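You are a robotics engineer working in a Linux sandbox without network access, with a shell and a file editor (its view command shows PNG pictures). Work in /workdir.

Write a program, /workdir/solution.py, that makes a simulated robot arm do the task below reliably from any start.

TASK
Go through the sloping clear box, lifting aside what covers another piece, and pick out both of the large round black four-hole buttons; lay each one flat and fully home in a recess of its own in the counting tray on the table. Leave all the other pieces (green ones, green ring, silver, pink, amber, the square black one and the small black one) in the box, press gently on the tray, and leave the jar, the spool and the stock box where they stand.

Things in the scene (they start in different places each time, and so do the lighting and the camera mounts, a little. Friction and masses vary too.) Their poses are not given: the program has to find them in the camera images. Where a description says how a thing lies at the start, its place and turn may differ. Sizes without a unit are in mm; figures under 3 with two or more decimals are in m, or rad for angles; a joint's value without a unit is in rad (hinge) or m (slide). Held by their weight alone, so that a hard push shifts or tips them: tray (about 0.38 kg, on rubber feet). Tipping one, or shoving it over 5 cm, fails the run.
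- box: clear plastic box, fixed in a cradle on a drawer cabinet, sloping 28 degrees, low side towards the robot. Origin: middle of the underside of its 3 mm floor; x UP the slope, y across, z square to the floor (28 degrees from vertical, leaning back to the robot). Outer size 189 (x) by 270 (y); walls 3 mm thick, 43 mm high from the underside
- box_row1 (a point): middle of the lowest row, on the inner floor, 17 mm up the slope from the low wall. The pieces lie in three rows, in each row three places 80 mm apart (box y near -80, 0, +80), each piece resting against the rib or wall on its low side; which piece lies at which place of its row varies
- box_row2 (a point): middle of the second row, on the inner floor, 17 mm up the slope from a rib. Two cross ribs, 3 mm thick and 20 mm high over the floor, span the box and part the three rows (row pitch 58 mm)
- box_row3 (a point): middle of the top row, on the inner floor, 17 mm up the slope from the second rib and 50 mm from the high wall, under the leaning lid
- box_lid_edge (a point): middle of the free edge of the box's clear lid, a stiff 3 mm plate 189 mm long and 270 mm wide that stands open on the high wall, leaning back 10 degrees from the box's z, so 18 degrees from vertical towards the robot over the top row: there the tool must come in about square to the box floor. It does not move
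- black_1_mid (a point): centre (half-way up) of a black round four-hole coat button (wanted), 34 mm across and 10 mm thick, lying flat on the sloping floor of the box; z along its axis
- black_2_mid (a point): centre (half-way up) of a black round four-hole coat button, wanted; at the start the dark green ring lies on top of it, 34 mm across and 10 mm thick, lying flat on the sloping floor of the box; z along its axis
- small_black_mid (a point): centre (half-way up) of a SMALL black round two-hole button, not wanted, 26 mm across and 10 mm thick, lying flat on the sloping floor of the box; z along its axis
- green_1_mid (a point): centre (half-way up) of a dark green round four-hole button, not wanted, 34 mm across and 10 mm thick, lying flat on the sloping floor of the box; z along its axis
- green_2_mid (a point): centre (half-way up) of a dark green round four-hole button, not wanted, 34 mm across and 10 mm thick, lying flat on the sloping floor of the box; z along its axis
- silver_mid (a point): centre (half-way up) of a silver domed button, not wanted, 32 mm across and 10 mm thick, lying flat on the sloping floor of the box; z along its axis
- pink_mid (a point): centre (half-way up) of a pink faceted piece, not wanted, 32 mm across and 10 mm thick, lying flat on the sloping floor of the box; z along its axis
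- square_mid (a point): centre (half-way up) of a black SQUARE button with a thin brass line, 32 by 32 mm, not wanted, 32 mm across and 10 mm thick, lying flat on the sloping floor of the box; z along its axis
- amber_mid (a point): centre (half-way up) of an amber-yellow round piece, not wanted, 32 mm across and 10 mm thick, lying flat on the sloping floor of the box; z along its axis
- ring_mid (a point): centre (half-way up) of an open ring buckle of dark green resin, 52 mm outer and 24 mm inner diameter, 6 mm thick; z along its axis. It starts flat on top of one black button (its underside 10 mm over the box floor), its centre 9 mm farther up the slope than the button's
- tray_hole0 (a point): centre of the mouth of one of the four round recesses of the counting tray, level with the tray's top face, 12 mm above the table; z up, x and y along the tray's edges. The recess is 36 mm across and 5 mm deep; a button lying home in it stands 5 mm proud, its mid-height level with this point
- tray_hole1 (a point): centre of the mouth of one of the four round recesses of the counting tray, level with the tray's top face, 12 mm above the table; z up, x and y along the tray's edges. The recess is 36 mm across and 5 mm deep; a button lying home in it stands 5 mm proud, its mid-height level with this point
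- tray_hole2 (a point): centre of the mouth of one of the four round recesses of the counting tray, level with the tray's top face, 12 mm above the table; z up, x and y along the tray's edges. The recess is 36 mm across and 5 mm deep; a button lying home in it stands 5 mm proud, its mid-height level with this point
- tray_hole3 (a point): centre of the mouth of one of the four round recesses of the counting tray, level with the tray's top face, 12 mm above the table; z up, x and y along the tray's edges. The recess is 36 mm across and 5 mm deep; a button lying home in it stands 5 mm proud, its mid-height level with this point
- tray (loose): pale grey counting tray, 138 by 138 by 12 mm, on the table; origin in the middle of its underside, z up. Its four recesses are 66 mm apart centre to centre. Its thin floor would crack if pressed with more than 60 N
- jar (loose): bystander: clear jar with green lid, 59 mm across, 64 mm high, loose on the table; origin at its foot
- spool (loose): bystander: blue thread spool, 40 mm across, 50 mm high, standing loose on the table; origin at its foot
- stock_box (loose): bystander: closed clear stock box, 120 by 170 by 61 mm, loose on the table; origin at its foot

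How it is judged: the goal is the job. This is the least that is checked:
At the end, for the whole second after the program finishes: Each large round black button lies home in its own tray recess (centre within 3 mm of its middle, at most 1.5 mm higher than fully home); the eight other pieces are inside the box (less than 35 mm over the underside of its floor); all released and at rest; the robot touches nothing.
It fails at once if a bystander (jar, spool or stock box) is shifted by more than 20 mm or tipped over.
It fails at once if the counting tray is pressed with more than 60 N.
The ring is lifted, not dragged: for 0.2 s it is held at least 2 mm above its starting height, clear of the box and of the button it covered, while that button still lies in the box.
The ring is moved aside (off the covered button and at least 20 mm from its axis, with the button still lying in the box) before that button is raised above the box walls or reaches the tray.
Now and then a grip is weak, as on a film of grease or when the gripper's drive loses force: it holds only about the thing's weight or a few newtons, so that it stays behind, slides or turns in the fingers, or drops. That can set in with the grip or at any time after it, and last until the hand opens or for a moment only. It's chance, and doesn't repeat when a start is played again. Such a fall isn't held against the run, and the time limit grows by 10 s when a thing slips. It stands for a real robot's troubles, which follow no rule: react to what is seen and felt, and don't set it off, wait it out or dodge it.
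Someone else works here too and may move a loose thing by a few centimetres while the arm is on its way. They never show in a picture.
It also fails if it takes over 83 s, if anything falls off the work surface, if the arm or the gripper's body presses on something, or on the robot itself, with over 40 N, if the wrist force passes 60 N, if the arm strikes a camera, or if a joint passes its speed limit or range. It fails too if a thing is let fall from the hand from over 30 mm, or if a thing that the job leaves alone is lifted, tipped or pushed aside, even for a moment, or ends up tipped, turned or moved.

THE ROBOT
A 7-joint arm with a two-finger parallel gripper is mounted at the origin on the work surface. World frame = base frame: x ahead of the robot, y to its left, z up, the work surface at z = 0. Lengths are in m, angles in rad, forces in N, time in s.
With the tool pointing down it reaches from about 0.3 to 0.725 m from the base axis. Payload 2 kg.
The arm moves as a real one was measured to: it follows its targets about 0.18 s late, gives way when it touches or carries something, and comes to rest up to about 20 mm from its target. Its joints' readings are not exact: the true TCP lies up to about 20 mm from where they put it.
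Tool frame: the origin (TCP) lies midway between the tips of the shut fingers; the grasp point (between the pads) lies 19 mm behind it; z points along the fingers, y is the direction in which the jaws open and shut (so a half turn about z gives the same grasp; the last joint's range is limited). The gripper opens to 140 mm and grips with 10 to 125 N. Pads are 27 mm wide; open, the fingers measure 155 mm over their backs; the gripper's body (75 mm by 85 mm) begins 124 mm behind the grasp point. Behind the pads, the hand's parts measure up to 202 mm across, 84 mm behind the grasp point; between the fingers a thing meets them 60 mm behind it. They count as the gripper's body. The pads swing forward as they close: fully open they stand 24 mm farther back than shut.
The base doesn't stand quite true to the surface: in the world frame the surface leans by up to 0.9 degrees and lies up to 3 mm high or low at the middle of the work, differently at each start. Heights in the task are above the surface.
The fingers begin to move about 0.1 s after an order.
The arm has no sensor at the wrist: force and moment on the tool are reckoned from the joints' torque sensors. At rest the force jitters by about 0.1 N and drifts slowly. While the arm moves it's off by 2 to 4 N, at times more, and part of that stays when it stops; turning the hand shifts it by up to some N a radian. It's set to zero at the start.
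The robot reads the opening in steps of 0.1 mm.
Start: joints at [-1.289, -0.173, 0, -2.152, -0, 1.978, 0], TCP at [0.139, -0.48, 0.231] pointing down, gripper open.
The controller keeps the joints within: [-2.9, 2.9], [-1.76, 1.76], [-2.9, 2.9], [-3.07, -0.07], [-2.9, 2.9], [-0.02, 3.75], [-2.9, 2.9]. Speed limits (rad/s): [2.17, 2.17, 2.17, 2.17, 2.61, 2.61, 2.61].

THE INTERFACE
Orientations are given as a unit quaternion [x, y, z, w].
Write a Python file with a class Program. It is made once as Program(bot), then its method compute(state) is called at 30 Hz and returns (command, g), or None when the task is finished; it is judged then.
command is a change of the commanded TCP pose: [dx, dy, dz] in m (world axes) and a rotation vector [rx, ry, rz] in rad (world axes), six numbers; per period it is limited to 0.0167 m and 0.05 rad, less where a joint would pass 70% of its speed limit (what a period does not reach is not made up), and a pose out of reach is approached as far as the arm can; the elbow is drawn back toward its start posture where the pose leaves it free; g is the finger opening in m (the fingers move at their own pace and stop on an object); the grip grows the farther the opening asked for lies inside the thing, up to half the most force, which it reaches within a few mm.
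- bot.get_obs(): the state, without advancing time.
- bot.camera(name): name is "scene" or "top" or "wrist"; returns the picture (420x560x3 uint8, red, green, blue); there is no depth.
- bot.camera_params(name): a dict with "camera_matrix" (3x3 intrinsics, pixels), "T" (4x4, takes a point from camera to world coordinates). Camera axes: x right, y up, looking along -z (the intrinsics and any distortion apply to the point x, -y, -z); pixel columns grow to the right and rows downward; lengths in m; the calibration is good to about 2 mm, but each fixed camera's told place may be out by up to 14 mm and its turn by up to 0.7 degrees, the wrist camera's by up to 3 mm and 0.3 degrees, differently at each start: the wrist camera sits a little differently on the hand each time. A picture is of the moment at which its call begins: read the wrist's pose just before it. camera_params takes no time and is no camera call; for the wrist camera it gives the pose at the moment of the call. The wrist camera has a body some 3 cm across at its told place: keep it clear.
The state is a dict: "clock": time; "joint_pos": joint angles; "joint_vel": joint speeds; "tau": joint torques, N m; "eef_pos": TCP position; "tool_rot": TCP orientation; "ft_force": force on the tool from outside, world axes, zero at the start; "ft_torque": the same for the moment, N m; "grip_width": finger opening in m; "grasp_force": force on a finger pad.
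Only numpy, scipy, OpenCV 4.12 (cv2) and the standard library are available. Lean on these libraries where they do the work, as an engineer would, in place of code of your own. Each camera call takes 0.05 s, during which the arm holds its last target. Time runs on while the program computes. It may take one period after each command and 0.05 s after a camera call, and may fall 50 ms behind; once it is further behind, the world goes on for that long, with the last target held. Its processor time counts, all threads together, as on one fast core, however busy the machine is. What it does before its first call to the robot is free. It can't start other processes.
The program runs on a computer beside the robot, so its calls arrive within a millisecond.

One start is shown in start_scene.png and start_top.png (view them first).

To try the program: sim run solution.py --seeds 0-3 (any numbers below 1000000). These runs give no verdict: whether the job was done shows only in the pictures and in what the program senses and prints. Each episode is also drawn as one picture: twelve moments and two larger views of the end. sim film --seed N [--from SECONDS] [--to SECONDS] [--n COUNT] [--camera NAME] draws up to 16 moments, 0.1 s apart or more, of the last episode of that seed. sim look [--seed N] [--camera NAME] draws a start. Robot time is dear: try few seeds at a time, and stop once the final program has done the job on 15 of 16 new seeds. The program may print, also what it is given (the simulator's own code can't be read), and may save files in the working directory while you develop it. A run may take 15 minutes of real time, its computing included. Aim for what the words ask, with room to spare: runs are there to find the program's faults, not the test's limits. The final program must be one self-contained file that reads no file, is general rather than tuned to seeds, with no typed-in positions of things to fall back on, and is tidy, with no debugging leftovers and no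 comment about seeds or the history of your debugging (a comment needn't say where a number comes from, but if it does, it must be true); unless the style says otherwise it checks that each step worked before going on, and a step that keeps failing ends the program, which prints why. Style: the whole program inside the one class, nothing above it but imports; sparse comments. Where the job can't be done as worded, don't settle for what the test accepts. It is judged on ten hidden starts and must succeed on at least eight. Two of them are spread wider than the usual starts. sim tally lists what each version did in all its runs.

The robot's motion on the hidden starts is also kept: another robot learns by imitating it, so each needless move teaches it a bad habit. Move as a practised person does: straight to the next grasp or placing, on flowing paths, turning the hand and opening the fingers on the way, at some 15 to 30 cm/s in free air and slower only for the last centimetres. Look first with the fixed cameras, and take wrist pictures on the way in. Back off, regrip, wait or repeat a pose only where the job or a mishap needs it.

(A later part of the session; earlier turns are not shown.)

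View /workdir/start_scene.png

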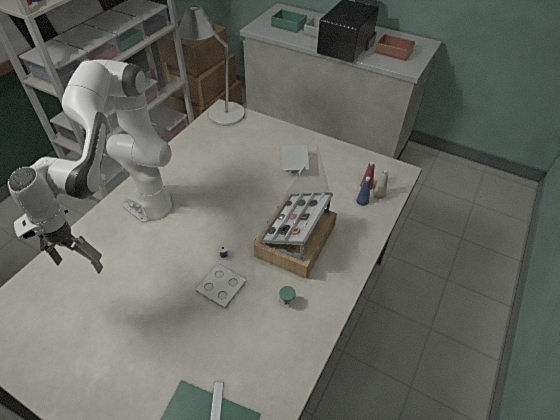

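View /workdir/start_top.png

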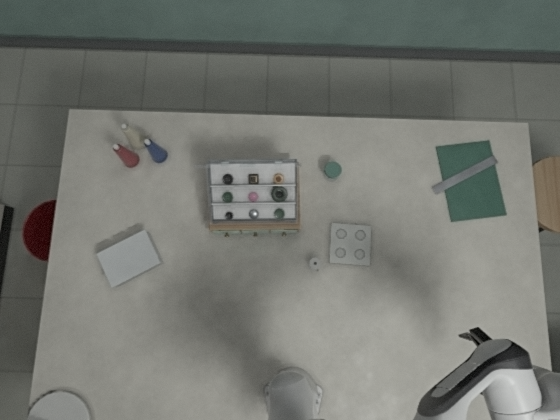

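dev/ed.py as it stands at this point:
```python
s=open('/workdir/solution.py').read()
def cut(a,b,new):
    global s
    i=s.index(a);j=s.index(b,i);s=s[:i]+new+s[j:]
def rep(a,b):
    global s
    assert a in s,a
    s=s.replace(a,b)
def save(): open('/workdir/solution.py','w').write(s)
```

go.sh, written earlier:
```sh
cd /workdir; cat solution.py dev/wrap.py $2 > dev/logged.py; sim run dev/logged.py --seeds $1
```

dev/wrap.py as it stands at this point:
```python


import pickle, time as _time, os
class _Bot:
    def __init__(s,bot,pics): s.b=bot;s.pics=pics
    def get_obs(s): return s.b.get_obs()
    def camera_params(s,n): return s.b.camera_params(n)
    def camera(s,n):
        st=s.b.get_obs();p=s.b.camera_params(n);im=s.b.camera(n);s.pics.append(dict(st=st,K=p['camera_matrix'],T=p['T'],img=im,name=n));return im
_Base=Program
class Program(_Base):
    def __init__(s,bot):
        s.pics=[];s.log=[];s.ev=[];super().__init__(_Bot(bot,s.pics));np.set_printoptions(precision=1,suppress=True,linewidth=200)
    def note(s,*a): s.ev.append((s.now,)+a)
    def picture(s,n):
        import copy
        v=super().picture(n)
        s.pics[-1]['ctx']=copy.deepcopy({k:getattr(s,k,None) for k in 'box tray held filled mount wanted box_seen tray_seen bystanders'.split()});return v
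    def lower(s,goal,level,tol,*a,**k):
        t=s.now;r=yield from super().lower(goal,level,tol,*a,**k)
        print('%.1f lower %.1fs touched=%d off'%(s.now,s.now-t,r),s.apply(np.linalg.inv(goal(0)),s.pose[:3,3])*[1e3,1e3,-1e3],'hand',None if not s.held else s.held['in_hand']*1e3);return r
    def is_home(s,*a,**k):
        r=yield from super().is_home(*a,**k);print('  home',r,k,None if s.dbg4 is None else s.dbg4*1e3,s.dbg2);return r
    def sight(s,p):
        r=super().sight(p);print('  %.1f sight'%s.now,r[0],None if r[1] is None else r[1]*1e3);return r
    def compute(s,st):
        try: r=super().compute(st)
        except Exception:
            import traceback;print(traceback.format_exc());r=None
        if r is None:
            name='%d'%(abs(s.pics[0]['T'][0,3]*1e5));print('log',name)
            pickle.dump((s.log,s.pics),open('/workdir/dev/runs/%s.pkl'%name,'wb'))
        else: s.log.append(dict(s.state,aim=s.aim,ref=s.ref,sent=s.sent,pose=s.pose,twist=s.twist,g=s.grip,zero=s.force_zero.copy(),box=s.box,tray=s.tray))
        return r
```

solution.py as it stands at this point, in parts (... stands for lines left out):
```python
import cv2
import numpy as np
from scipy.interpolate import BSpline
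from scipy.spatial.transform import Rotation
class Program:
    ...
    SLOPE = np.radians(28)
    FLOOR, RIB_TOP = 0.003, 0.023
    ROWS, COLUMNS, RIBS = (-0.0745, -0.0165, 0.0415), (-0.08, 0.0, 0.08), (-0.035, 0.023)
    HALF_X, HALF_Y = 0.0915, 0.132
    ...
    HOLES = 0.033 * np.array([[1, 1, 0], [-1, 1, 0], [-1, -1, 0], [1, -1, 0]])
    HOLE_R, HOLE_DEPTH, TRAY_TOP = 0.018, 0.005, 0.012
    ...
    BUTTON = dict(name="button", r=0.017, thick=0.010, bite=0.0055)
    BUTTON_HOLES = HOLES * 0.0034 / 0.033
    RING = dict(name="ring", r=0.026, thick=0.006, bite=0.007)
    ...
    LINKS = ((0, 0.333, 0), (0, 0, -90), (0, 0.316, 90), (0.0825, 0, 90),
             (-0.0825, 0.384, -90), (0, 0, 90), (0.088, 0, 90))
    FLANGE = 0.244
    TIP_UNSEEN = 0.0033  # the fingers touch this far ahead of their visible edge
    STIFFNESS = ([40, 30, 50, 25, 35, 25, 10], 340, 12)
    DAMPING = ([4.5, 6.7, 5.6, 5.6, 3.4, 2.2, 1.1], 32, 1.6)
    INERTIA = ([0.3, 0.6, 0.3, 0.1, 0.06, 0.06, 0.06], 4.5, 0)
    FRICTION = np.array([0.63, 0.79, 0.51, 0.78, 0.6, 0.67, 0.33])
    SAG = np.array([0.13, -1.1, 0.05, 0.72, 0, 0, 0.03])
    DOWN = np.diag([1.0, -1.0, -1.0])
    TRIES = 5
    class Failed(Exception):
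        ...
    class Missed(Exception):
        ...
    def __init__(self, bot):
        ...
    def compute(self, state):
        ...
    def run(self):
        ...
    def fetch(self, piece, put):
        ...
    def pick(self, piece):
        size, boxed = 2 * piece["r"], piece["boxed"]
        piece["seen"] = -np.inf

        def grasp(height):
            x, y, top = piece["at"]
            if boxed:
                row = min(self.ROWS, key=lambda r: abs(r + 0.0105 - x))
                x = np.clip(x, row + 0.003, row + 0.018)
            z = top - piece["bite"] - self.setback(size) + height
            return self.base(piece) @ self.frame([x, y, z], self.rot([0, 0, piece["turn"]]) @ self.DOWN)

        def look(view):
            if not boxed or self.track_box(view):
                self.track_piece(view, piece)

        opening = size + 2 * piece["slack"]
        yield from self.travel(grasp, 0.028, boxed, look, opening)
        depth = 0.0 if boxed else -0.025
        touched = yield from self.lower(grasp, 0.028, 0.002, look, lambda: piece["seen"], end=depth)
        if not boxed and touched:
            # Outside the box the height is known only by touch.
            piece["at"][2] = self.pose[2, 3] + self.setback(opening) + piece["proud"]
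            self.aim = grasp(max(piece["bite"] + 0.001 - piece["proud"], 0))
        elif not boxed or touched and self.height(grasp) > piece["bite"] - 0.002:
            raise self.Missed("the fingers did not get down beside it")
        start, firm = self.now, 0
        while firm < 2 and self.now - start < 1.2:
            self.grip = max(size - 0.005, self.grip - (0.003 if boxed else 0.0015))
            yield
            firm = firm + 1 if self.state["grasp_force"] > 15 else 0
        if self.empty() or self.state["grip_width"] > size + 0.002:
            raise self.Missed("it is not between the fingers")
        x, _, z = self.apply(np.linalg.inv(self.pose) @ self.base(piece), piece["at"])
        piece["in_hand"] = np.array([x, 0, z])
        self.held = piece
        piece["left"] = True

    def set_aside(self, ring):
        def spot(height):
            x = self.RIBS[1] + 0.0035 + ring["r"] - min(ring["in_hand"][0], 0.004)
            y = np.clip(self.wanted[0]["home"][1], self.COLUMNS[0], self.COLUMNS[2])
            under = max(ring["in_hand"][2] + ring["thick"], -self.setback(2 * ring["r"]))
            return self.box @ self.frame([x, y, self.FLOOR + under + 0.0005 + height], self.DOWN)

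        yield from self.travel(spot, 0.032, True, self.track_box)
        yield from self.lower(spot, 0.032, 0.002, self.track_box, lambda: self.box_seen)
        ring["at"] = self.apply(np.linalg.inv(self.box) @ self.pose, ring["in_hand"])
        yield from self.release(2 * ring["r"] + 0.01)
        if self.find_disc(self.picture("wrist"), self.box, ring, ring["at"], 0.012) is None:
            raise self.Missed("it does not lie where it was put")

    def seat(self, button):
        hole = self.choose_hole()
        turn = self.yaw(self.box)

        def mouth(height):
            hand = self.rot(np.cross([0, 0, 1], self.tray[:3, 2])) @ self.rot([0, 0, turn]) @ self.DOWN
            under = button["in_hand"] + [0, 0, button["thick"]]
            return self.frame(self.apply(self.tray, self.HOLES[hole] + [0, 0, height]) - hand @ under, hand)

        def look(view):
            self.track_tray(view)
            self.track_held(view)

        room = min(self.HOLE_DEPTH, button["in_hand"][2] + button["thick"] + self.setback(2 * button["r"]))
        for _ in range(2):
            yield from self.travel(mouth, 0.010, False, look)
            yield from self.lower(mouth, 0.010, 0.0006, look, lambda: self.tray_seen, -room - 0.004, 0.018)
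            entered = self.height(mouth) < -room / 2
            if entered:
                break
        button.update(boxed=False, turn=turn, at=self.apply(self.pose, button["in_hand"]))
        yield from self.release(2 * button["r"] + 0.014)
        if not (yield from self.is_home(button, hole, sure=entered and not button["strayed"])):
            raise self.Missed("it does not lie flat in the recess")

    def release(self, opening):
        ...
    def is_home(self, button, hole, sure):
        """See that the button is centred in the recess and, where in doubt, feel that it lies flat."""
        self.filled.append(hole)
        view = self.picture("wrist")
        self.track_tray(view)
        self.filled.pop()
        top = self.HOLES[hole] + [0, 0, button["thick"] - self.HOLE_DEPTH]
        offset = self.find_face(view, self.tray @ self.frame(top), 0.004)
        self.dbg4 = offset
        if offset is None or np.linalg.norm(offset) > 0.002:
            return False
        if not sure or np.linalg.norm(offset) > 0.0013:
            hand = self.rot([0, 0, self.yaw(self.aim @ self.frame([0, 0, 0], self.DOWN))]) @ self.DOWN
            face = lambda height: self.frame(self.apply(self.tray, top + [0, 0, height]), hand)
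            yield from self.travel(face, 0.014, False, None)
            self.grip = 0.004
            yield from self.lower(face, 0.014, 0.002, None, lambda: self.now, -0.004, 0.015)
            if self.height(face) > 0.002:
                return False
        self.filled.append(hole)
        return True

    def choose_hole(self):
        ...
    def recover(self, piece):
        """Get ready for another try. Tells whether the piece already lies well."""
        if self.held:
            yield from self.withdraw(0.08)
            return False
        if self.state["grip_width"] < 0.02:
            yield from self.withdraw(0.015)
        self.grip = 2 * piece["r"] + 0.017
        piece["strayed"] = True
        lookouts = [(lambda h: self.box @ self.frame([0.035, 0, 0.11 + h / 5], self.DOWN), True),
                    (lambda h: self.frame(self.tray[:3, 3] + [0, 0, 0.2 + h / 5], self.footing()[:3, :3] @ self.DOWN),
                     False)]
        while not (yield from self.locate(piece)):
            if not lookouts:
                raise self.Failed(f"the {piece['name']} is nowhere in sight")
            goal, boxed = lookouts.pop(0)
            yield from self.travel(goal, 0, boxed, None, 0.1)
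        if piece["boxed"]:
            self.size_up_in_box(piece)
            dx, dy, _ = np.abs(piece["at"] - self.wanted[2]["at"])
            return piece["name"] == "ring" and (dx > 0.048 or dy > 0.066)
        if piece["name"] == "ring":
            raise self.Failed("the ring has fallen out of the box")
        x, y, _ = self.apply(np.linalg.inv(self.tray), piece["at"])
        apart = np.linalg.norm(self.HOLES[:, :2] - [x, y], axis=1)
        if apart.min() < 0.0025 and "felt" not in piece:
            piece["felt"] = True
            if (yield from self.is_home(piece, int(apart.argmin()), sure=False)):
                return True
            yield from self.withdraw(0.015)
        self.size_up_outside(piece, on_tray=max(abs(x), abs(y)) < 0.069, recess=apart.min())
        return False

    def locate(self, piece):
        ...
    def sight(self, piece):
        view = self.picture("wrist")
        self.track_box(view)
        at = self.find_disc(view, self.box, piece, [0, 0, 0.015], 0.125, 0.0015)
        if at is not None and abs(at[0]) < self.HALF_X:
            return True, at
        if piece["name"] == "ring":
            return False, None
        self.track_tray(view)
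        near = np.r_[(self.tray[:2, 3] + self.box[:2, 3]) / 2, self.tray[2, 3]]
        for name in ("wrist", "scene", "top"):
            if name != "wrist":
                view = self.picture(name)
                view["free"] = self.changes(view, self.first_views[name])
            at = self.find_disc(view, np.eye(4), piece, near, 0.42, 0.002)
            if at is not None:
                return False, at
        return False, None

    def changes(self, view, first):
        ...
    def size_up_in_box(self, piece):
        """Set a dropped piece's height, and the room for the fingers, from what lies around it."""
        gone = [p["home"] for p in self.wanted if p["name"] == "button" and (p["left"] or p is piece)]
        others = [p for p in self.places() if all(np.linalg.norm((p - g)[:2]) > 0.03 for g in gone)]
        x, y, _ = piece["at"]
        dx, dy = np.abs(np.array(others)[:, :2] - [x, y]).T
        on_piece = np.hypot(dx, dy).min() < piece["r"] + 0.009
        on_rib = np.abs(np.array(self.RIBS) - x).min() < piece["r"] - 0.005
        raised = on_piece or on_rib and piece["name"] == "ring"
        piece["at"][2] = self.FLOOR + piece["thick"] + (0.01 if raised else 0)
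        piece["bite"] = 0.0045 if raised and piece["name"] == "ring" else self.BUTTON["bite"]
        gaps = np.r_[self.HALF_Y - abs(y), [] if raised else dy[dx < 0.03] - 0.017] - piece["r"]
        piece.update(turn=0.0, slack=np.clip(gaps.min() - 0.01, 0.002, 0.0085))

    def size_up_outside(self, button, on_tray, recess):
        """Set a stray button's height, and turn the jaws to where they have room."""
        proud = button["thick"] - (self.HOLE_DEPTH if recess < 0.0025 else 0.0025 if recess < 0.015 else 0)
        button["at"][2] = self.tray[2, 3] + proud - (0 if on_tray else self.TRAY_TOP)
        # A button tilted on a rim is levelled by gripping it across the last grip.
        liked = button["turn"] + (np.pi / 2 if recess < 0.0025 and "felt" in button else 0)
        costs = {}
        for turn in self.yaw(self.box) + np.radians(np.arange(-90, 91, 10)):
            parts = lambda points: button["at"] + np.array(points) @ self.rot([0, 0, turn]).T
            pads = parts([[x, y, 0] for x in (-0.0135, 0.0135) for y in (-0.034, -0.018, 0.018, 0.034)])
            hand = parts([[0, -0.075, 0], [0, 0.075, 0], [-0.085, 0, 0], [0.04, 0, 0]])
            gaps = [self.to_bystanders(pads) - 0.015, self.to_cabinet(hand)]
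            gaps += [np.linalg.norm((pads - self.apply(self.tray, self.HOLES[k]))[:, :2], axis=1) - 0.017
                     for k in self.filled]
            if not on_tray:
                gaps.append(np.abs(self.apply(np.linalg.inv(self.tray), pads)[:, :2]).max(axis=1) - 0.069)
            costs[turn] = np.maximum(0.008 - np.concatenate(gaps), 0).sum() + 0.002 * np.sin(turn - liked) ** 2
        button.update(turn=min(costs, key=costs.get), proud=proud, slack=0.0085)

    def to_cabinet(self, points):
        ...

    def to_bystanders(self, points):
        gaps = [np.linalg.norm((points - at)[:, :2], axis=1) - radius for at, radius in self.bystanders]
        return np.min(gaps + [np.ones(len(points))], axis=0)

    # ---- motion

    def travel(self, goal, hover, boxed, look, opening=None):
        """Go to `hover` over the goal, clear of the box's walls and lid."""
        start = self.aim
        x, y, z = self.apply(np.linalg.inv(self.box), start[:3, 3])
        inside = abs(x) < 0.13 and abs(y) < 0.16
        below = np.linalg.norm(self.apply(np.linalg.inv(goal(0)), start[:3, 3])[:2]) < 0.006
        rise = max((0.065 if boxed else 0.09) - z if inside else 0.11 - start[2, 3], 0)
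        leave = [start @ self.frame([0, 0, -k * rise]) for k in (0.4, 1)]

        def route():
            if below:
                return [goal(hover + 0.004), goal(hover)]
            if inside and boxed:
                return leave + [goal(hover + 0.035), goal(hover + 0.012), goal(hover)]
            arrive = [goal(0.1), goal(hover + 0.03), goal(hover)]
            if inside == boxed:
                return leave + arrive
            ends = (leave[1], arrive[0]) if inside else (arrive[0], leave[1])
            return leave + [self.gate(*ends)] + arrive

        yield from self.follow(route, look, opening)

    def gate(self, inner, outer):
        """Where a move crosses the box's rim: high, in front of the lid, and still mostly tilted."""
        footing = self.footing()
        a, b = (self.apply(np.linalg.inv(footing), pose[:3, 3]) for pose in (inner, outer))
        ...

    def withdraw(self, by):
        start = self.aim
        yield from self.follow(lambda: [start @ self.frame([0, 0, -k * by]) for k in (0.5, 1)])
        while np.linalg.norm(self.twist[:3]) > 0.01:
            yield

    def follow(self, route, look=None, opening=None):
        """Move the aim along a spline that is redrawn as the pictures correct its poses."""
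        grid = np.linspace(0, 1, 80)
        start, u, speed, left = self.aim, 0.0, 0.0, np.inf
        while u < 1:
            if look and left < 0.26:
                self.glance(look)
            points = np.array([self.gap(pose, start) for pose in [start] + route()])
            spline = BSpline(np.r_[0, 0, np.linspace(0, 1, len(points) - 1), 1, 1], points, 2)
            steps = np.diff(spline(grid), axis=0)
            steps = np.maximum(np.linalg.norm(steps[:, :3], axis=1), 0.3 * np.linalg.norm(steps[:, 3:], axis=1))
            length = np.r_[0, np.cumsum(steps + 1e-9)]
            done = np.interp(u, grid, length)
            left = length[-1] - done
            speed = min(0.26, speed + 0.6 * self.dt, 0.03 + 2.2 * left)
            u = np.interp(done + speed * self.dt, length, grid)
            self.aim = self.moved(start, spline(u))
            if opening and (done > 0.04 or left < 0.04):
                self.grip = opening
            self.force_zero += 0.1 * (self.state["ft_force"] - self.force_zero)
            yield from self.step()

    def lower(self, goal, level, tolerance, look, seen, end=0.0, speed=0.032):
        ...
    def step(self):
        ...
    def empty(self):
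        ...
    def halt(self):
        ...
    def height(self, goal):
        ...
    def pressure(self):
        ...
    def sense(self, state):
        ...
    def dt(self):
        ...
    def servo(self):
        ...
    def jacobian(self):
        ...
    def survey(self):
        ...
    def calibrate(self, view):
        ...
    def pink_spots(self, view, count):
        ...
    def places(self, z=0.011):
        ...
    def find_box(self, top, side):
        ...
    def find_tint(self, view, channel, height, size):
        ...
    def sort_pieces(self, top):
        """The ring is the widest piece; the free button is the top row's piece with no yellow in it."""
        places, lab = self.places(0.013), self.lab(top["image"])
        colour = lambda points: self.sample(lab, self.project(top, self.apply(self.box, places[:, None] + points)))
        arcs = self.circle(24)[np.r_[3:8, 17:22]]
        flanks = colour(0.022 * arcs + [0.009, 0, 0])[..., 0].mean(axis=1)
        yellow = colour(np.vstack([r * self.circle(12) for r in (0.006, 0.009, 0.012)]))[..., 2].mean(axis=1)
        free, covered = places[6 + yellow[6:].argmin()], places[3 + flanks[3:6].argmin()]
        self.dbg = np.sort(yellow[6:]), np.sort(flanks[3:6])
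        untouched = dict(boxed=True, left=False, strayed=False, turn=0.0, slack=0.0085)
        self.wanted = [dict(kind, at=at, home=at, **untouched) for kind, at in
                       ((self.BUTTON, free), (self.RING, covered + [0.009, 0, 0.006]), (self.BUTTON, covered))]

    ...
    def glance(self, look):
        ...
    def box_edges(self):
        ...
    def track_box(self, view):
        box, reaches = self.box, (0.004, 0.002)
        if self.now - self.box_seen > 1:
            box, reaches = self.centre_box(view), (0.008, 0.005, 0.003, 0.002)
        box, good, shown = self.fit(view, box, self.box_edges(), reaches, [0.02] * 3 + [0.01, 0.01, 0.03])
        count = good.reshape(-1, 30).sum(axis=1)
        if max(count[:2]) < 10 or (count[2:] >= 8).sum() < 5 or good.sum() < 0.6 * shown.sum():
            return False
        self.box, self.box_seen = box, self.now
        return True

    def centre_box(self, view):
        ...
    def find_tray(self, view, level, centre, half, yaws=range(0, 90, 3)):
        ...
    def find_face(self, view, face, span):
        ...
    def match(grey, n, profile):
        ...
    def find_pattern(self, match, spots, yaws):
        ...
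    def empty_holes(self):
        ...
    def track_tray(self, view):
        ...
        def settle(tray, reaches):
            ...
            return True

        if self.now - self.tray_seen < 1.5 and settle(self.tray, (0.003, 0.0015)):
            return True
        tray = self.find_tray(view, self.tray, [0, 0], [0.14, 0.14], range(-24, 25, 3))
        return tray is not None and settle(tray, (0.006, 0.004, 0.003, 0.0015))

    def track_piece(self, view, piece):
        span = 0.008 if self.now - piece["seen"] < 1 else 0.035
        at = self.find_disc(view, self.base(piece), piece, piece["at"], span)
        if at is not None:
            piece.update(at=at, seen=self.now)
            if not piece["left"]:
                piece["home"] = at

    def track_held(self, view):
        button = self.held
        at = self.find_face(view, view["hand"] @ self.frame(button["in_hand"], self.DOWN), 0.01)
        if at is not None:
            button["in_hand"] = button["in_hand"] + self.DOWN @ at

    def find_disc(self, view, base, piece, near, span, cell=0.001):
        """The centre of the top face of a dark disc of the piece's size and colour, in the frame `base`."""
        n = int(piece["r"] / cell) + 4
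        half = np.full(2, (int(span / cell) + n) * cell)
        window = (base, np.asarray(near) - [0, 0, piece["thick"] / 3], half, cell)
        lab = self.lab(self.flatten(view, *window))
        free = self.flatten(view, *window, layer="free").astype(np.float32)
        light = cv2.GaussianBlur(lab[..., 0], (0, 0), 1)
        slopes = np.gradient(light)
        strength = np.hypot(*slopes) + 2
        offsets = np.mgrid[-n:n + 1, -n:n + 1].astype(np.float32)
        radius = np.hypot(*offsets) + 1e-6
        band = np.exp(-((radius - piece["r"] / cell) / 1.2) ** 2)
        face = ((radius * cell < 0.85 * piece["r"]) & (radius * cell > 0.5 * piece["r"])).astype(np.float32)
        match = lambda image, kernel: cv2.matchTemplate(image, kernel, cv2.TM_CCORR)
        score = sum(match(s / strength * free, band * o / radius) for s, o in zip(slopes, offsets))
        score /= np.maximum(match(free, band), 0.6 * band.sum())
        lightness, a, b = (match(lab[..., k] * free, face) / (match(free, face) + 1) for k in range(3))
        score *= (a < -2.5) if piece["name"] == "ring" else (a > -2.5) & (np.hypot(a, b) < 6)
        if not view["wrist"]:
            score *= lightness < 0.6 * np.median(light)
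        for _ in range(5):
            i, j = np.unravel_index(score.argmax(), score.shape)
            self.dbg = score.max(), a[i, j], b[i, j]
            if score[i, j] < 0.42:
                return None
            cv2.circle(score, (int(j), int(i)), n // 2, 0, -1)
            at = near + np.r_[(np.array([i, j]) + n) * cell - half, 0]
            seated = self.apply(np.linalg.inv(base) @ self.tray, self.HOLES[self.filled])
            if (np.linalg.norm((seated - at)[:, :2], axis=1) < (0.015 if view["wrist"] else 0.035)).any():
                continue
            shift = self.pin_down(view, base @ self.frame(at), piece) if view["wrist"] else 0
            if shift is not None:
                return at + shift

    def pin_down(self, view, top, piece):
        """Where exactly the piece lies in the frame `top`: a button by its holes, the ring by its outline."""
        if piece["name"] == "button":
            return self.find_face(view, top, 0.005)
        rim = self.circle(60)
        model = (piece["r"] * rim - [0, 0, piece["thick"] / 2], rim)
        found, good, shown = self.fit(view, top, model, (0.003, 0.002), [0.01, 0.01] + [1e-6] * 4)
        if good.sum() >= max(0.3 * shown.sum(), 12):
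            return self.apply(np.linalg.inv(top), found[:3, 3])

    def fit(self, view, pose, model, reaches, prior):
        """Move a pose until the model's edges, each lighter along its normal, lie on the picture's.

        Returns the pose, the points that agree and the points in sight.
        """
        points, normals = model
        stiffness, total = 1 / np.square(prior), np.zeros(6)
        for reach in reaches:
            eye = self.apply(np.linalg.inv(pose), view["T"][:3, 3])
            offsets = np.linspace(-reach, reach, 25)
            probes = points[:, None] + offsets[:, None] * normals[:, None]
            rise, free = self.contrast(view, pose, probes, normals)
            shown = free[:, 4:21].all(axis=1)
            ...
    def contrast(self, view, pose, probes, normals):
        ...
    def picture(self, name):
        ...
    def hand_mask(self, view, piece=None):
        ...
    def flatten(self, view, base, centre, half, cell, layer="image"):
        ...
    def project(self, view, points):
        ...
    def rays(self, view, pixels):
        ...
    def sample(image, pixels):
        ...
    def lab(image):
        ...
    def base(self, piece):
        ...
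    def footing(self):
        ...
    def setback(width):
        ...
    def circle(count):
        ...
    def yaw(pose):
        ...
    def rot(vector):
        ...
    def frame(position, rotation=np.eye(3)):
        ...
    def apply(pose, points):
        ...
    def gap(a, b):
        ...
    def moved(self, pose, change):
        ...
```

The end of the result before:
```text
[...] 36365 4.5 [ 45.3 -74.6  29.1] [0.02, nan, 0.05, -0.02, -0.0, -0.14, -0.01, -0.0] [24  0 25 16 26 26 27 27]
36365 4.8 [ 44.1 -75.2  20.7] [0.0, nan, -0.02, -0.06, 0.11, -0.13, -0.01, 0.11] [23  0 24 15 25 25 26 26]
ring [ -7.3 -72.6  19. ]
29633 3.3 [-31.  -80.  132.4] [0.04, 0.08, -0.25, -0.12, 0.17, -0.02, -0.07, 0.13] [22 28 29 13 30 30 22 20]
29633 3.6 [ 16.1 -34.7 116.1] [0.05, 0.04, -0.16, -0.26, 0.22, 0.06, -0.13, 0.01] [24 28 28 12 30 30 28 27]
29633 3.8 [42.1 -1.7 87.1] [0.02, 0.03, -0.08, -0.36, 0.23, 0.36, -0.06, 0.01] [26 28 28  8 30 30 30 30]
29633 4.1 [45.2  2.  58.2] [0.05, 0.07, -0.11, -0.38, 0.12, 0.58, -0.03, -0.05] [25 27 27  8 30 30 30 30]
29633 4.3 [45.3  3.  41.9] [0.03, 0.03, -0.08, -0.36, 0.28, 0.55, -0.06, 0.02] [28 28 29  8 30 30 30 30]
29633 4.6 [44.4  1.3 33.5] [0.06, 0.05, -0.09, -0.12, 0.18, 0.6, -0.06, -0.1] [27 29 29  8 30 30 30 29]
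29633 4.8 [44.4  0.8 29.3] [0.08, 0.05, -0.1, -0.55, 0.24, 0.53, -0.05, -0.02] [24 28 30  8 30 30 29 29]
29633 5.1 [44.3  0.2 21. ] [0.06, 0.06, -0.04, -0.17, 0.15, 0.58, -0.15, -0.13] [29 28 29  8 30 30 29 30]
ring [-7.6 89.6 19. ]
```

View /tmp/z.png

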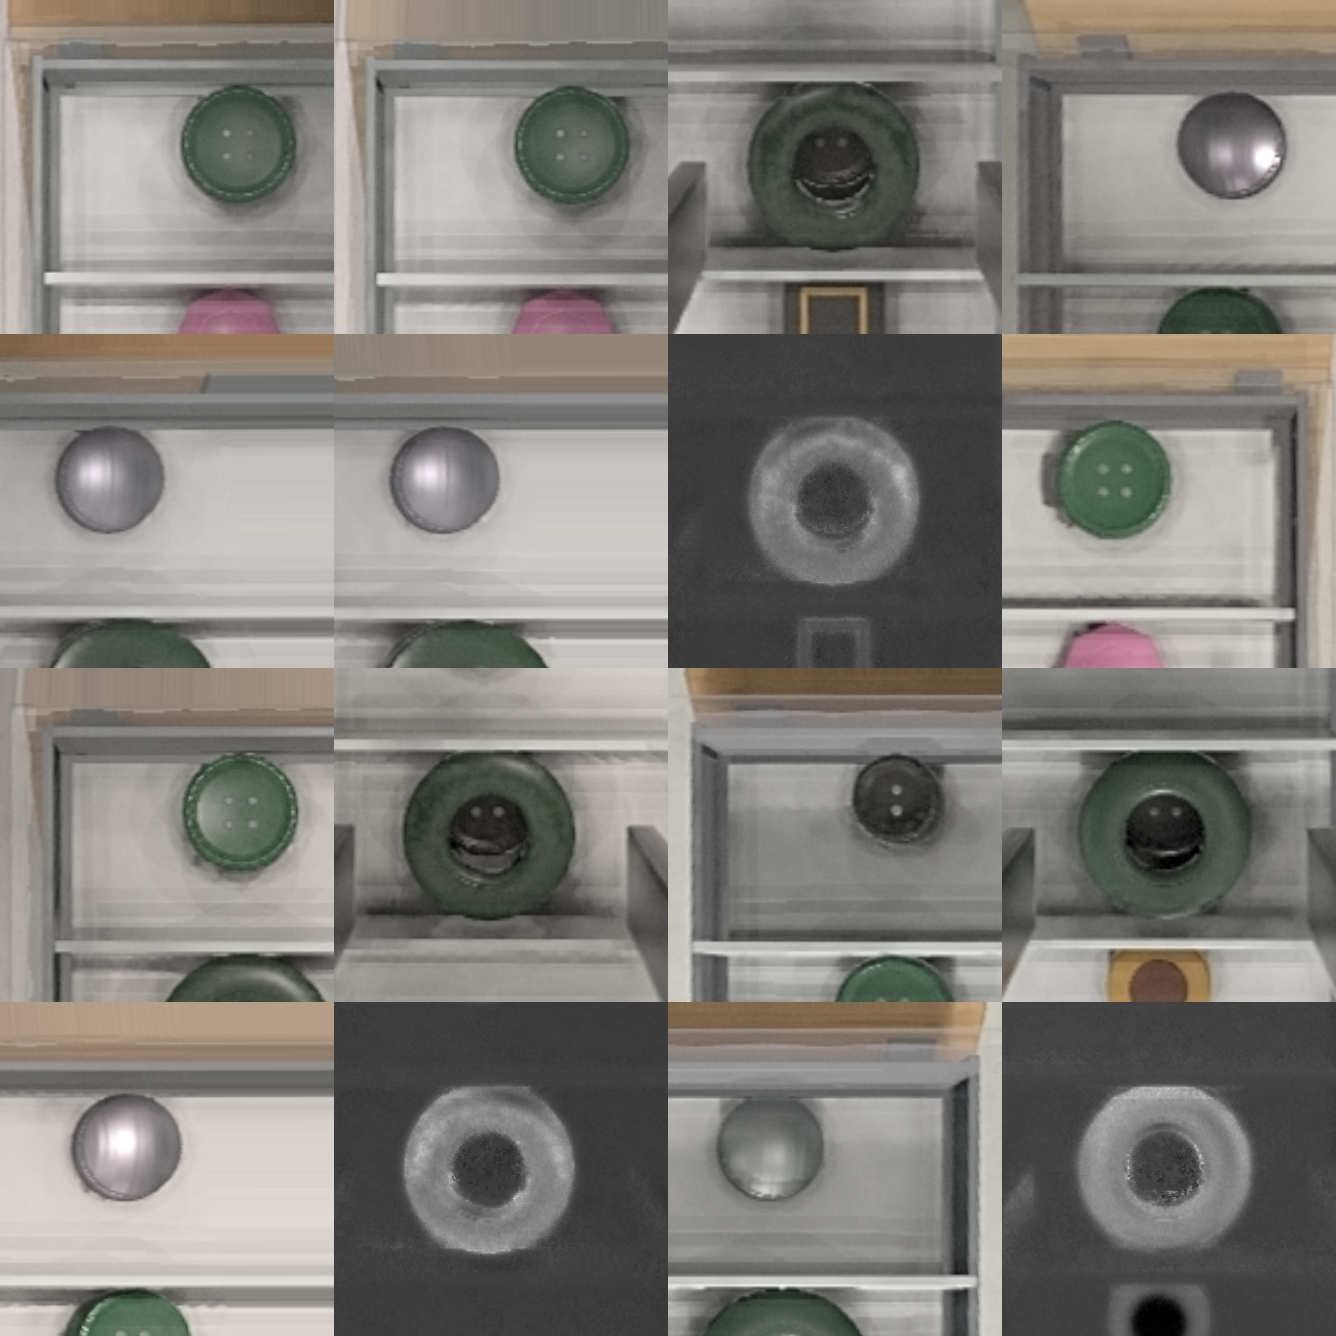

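```bash
cd /workdir/dev; python3 - <<'E'
from ed import *
cut("    def track_piece(","    def fit(",'''    def track_piece(self, view, piece):
        span = 0.008 if self.now - piece["seen"] < 1 else 0.035
        at = self.find_piece(view, self.base(piece), piece, piece["at"], span)
        if at is not None:
            piece.update(at=at, seen=self.now)
            if not piece["left"]:
                piece["home"] = at

    def track_held(self, view):
        piece = self.held
        top = view["hand"] @ self.frame(piece["in_hand"], self.DOWN)
        if piece["name"] == "ring":
            at = self.find_ring(dict(view, free=self.hand_mask(view)), top, np.zeros(3), 0.012)
        else:
            at = self.find_face(view, top, 0.01)
        if at is not None:
            piece["in_hand"] = piece["in_hand"] + self.DOWN @ at

    def find_piece(self, view, base, piece, near, span):
        """The middle of the piece's top face in the frame `base`, at the height of `near`."""
        return (self.find_ring if piece["name"] == "ring" else self.find_button)(view, base, np.array(near), span)

    def find_ring(self, view, base, near, span):
        cell, n = 0.001, 31
        window = (base, near - [0, 0, 0.003], [(int(span / cell) + n) * cell] * 2, cell)
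        r, g, b = cv2.split(self.flatten(view, *window).astype(np.float32))
        green = np.clip((g - (r + b) / 2) / (g + 10), 0, 0.08) * self.flatten(view, *window, layer="free")
        match = self.match(green, n, lambda radius: np.clip(7.5 - np.abs(radius - 19), 0, 1))
        self.dbg = match.max()
        if match.max() > 0.55:
            crest = cv2.moments(np.maximum(match - 0.95 * match.max(), 0))
            return near + np.r_[np.array([crest["m01"], crest["m10"]]) / crest["m00"] * cell - window[2], 0]

    def find_button(self, view, base, near, span):
        """A colourless dark disc of the right size; in a wrist picture it must show four holes too."""
        cell = 0.001 if span < 0.05 else 0.002
        size = self.BUTTON["r"] / cell
        n = int(size) + 4
        half = np.full(2, (int(span / cell) + n) * cell)
        window = (base, near - [0, 0, 0.003], half, cell)
        lab = self.lab(self.flatten(view, *window))
        free = self.flatten(view, *window, layer="free").astype(np.float32)
        slopes = np.gradient(cv2.GaussianBlur(lab[..., 0], (0, 0), 1))
        weight = free / (np.hypot(*slopes) + 2)
        offsets = np.mgrid[-n:n + 1, -n:n + 1].astype(np.float32)
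        radius = np.hypot(*offsets) + 1e-6
        band, face = np.exp(-((radius - size) / 1.2) ** 2), np.float32(radius < 0.8 * size)
        sweep = lambda image, kernel: cv2.matchTemplate(image, kernel, cv2.TM_CCORR)
        score = sum(sweep(slope * weight, band * offset / radius) for slope, offset in zip(slopes, offsets))
        score /= np.maximum(sweep(free, band), 0.6 * band.sum())
        light, a, b = (sweep(lab[..., k], face) / face.sum() for k in range(3))
        score *= (a > -2.5) & (np.hypot(a, b) < 6) & (light < (0.9 if view["wrist"] else 0.6) * np.median(lab[..., 0]))
        seated = self.apply(np.linalg.inv(base) @ self.tray, self.HOLES[self.filled])
        for _ in range(5):
            i, j = np.unravel_index(score.argmax(), score.shape)
            self.dbg = score.max(), a[i, j], b[i, j], light[i, j] / np.median(lab[..., 0])
            if score[i, j] < 0.4:
                return None
            cv2.circle(score, (int(j), int(i)), n // 2, 0, -1)
            at = near + np.r_[(np.array([i, j]) + n) * cell - half, 0]
            if (np.linalg.norm((seated - at)[:, :2], axis=1) < (0.015 if view["wrist"] else 0.035)).any():
                continue
            shift = self.find_face(view, base @ self.frame(at), 0.005) if view["wrist"] else 0
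            if shift is not None:
                return at + shift

''')
rep('self.find_disc(self.picture("wrist"), self.box, ring, ring["at"], 0.012)','self.find_ring(self.picture("wrist"), self.box, ring["at"], 0.015)')
rep("self.find_disc(view, self.box, piece, [0, 0, 0.015], 0.125, 0.0015)","self.find_piece(view, self.box, piece, [0, 0, 0.015], 0.125)")
rep("self.find_disc(view, np.eye(4), piece, near, 0.42, 0.002)","self.find_button(view, np.eye(4), near, 0.42)")
rep('''        box, good, shown = self.fit(view, box, self.box_edges(), reaches, [0.02] * 3 + [0.01, 0.01, 0.03])
''','''        # From close by too little of the box shows to tell its tilt.
        close = self.box_seen > 0 and self.apply(np.linalg.inv(box), view["hand"][:3, 3])[2] < 0.075
        prior = [0.002] * 3 + [0.0007, 0.0007, 0.003] if close else [0.02] * 3 + [0.01, 0.01, 0.03]
        box, good, shown = self.fit(view, box, self.box_edges(), reaches, prior)
''')
rep("box, reaches = self.box, (0.004, 0.002)","box, reaches = self.box, (0.003, 0.002)")
cut("        opening = size + 2","        if not boxed and touched",'''        def opening():
            to_wall = self.HALF_Y - abs(piece["at"][1]) - piece["r"] if boxed else 1
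            return size + 2 * np.clip(to_wall - 0.0105, 0.002, piece["slack"])

        touched = yield from self.approach(grasp, look, lambda: piece["seen"], boxed, opening,
                                           gate=0.02, end=0 if boxed else -0.025, speed=0.04 if boxed else 0.025)
''')
rep("self.setback(opening)","self.setback(self.grip)")
rep("slack=0.0085)\n        self.wanted","slack=0.006)\n        self.wanted")
rep("0.002, 0.0085))","0.002, 0.006))")
rep('''        yield from self.travel(spot, 0.032, True, self.track_box)
        yield from self.lower(spot, 0.032, 0.002, self.track_box, lambda: self.box_seen)
''','''        def look(view):
            self.track_box(view)
            self.track_held(view)

        touched = yield from self.approach(spot, look, lambda: self.box_seen, True, gate=0.023, end=0, speed=0.04)
        if touched and self.height(spot) > 0.012:
            raise self.Missed("it met something on the way down")
''')
rep("self.RIBS[1] + 0.0035 + ring[\"r\"] - min(ring[\"in_hand\"][0], 0.004)","min(self.RIBS[1] + 0.006 + ring[\"r\"] - ring[\"in_hand\"][0], 0.062)")
rep('''            yield from self.travel(mouth, 0.010, False, look)
            yield from self.lower(mouth, 0.010, 0.0006, look, lambda: self.tray_seen, -room - 0.004, 0.018)
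''','''            yield from self.approach(mouth, look, lambda: self.tray_seen, False,
                                     gate=0.005, end=-room - 0.004, speed=0.02, tolerance=0.0006)
''')
rep('''            yield from self.travel(face, 0.014, False, None)
            self.grip = 0.004
            yield from self.lower(face, 0.014, 0.002, None, lambda: self.now, -0.004, 0.015)
''','''            yield from self.withdraw(0.018)
            self.grip = 0.004
            yield from self.approach(face, None, None, False, gate=0.008, end=-0.004, speed=0.015)
''')
rep("self.travel(goal, 0, boxed, None, 0.1)","self.travel(goal, 0, boxed, opening=lambda: 0.1)")
rep('''    def travel(self, goal, hover, boxed, look, opening=None):''','''    def approach(self, goal, look, seen, boxed, opening=None, *, gate, end, speed, tolerance=0.002):
        """Go to the goal and sink onto it, below `gate` only when lined up. Tells whether the hand touched."""
        level = gate + 0.008
        yield from self.travel(goal, level, boxed, look, seen, opening, speed)
        start, lined_up = self.now, False
        while True:
            if look and (not lined_up or self.height(goal) > 0.014):
                self.glance(look)
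            if not lined_up:
                self.force_zero += 0.2 * (self.state["ft_force"] - self.force_zero)
                aside = np.linalg.norm(self.apply(np.linalg.inv(goal(0)), self.pose[:3, 3])[:2])
                lined_up = level < gate + 0.002 and aside < tolerance * max(1, self.now - start)
                lined_up = lined_up and (not seen or self.now - seen() < 1)
                if self.now - start > 3:
                    raise self.Missed("the hand cannot be lined up")
            level = max(end if lined_up else gate, level - speed * self.dt)
            self.aim = goal(level)
            if self.pressure() > 4 and (lined_up or self.pressure() > 8):
                self.halt()
                return True
            if level == end and (self.height(goal) < end + 0.0015 or self.now - start > 5):
                return False
            yield from self.step()

    def travel(self, goal, hover, boxed, look=None, seen=None, opening=None, arrival=0.03):''')
rep("yield from self.follow(route, look, opening)","yield from self.follow(route, look, seen, opening, arrival)")
rep("def follow(self, route, look=None, opening=None):","def follow(self, route, look=None, seen=None, opening=None, arrival=0.03):")
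rep("start, u, speed, left = self.aim, 0.0, 0.0, np.inf","start, u, speed, left, waited = self.aim, 0.0, 0.0, np.inf, 0.0")
rep('''            speed = min(0.26, speed + 0.6 * self.dt, 0.03 + 2.2 * left)
''','''            speed = min(0.26, speed + 0.6 * self.dt, arrival + 2.3 * left)
            if seen and left < 0.05 and self.now - seen() > 1:
                speed, waited = 0.0, waited + self.dt
                if waited > 1.2:
                    raise self.Missed("the wrist camera does not show where to go")
''')
rep('''            if opening and (done > 0.04 or left < 0.04):
                self.grip = opening
''','''            if opening and (left < 0.03 or np.linalg.norm(self.gap(self.pose, start)[:3]) > 0.025):
                self.grip = opening()
''')
cut("    def lower(","    def step(","")
save()
w=open('wrap.py').read()
i=w.index("    def lower");j=w.index("    def is_home")
w=w[:i]+'''    def travel(s,*a,**k):
        yield from super().travel(*a,**k);s.t0=s.now
    def approach(s,goal,*a,**k):
        r=yield from super().approach(goal,*a,**k)
        w=[w for w in s.wanted if 'seen' in w][-1]
        print('%.1f lower %.1fs touched=%d off'%(s.now,s.now-s.t0,r),s.apply(np.linalg.inv(goal(0)),s.pose[:3,3])*[1e3,1e3,-1e3],*(('at',w['at']*1e3) if not s.held else ('hand',s.held['in_hand']*1e3)));return r
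'''+w[j:]
open('wrap.py','w').write(w)
E
cd ..; bash dev/go.sh 4-4; bash dev/go.sh 8-12
```

```text
seed 4: ran (26.79 s, 0.19 s of it while the program computed)
  peaks (forces smoothed over 0.04 s; joint_speed as a share of its limit): {'wrist_N': 6.21, 'joint_speed': 0.39}
  printed:
    5.0 lower 0.9s touched=0 off [-0.2 -0.3  1.3] at [ 41.8 -79.6  13. ]
    9.1 lower 1.1s touched=1 off [-0.   0.2 -4.7] hand [-3.2 -0.1 -6.8]
      home True {'sure': True} [-0.7 -0.1  0. ] [9.3 9.5 9.6 9.6]
    13.2 lower 0.9s touched=0 off [-0.3 -0.1  1.2] at [-6.9 88.1 19. ]
    16.5 lower 1.5s touched=0 off [ 0.  -0.2  1.3] hand [-0.7 -0.1 -9.6]
    19.5 lower 1.2s touched=0 off [0.1 0.  0.9] at [-16.9  76.8  13. ]
    24.2 lower 1.0s touched=1 off [-0.1  0.2 -3.1] hand [-4.1 -0.1 -6.6]
      home True {'sure': True} [-0.5 -0.1  0. ] [9.6 9.6 9.6 9.3]
    Both buttons lie in the tray.
    log 32603
seed 4 drawn, picture: /workdir/pics/film_39_4.png
1 run
seed 8: ran (26.52 s, 0.21 s of it while the program computed)
  peaks (forces smoothed over 0.04 s; joint_speed as a share of its limit): {'wrist_N': 6.47, 'joint_speed': 0.4}; upsets: ['tray was moved 16 mm at 7.5 s']
  printed:
    5.2 lower 0.9s touched=0 off [ 0.  -0.3  0.7] at [41.3 -0.2 13. ]
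    9.6 lower 1.1s touched=1 off [ 0.   0.  -5.1] hand [-3.5  0.1 -6.7]
      home True {'sure': True} [-0.5  0.2  0. ] [9.  8.5 9.6 9.5]
    13.9 lower 1.2s touched=0 off [0.1 0.5 1.3] at [-6.8 79.1 19. ]
    16.8 lower 1.3s touched=0 off [0.  0.2 1.2] hand [-0.9 -0.1 -9.4]
    19.2 lower 0.9s touched=0 off [-0.1 -1.   0.6] at [-16.8  78.8  13. ]
    23.9 lower 1.1s touched=1 off [-0.1  0.1 -3.9] hand [-3.8  0.  -6.8]
      home True {'sure': True} [-0.4  0.1  0. ] [9.  9.3 9.6 9.5]
    Both buttons lie in the tray.
    log 35430
seed 9: ran (30.7 s, 0.18 s of it while the program computed)
  peaks (forces smoothed over 0.04 s; joint_speed as a share of its limit): {'wrist_N': 9.34, 'joint_speed': 0.47}; upsets: ['tray was moved 22 mm at 7.9 s']
  printed:
    5.2 lower 0.9s touched=0 off [-0.  -0.3  1. ] at [41.3 85.5 13. ]
    10.1 lower 1.0s touched=1 off [ 0.1  0.1 -3.3] hand [-3.7 -0.3 -6.7]
      home True {'sure': True} [ 0.4 -0.4  0. ] [9.1 8.9 9.2 9.2]
    14.3 lower 0.9s touched=0 off [-0.  -0.3  1.4] at [-7.1  3.4 19. ]
    16.8 lower 0.9s touched=0 off [-0.  -0.2  1.4] hand [-0.5 -0.1 -9.4]
    19.2 lower 0.9s touched=0 off [-0.1  0.3  0.9] at [-16.7   3.9  13. ]
    23.8 lower 1.4s touched=0 off [ 0.   0.  -6.9] hand [-3.5 -0.3 -6.7]
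      home False {'sure': True} [-3.3 -0.2  0. ] [8.9 9.4 8.8 8.2]
    24.1 s, button: it does not lie flat in the recess
      24.4 sight False [ 438.  -368.3   24.2]
      24.6 sight False [ 438.1 -368.6   23.5]
    28.4 lower 1.3s touched=1 off [-0.1  0.1 -0.7] at [ 438.1 -368.6   23.5]
      home True {'sure': False} [-0.7 -0.7  0. ] [9.3 9.4 9.4 9. ]
    Both buttons lie in the tray.
    log 34475
seed 10: ran (30.81 s, 0.28 s of it while the program computed)
  peaks (forces smoothed over 0.04 s; joint_speed as a share of its limit): {'wrist_N': 7.82, 'joint_speed': 0.4}
  printed:
    4.8 lower 0.9s touched=0 off [-0.1 -0.3  1. ] at [ 41.3 -71.9  13. ]
    9.6 lower 1.3s touched=1 off [-0.1  0.1 -4.4] hand [-3.7  0.  -6.6]
      home True {'sure': True} [-0.2 -0.5  0. ] [8.4 9.3 9.4 8.2]
    14.2 lower 1.0s touched=0 off [0.2 0.3 1.5] at [-7. 79. 19.]
    17.8 lower 1.8s touched=0 off [ 0.  -0.1  1.3] hand [ -0.6   0.3 -10. ]
    20.7 lower 1.0s touched=0 off [0.1 0.4 0.6] at [-16.7  79.1  13. ]
    25.7 lower 1.2s touched=1 off [-0.   0.1 -6.4] hand [-3.8  0.1 -6.8]
    28.4 lower 1.5s touched=0 off [-0.1  0.1 -2.6] at [ 536.4 -344.5   25.8]
      home True {'sure': True} [-1.3  0.   0. ] [9.3 8.8 8.9 8.8]
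    Both buttons lie in the tray.
    log 36693
seed 11: ran (26.82 s, 0.19 s of it while the program computed)
  peaks (forces smoothed over 0.04 s; joint_speed as a share of its limit): {'wrist_N': 9.51, 'joint_speed': 0.36}
  printed:
    5.2 lower 1.0s touched=0 off [ 0.3 -0.1  1.5] at [41.4 79.2 13. ]
    10.3 lower 1.1s touched=1 off [ 0.   0.1 -3.3] hand [-3.4  0.  -7.3]
      home True {'sure': True} [-0.7  0.1  0. ] [9.5 9.3 9.4 9.6]
    14.2 lower 0.9s touched=0 off [-0.1  0.1  1.1] at [ -6.7 -79.9  19. ]
    17.0 lower 1.0s touched=0 off [-0.2 -0.   0.6] hand [-0.7  0.  -9.5]
    19.7 lower 1.0s touched=0 off [-0.   0.1  1.4] at [-16.7 -81.3  13. ]
    24.3 lower 1.0s touched=1 off [-0.   0.  -2.6] hand [-3.7 -0.  -6.5]
      home True {'sure': True} [-0.6  0.1  0. ] [9.2 9.3 9.4 9.3]
    Both buttons lie in the tray.
    log 30979
seed 12: ran (26.12 s, 0.26 s of it while the program computed)
  peaks (forces smoothed over 0.04 s; joint_speed as a share of its limit): {'wrist_N': 8.44, 'joint_speed': 0.37}
  printed:
    5.2 lower 1.0s touched=0 off [0.3 0.5 0.6] at [41.7 -3.2 13. ]
    9.6 lower 1.1s touched=1 off [-0.1 -0.  -4.2] hand [-3.3  0.1 -6.9]
      home True {'sure': True} [-0.4  0.1  0. ] [8.4 8.8 8.9 8.7]
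    14.0 lower 0.9s touched=0 off [0.1 0.2 1. ] at [-7.  96.1 19. ]
    16.4 lower 1.0s touched=0 off [0.3 1.8 1.3] hand [-2.1  0.2 -9.9]
    18.8 lower 0.9s touched=0 off [-0.3 -0.6  1.4] at [-16.8  78.   13. ]
    23.6 lower 1.0s touched=1 off [ 0.  -0.  -2.7] hand [-4.2  0.1 -6.8]
      home True {'sure': True} [-0.3 -0.3  0. ] [8.1 8.7 9.  8.4]
    Both buttons lie in the tray.
    log 31713
seed 8 drawn, picture: /workdir/pics/film_44_8.png
seed 9 drawn, picture: /workdir/pics/film_44_9.png
seed 10 drawn, picture: /workdir/pics/film_44_10.png
seed 11 drawn, picture: /workdir/pics/film_44_11.png
seed 12 drawn, picture: /workdir/pics/film_44_12.png
5 run
```

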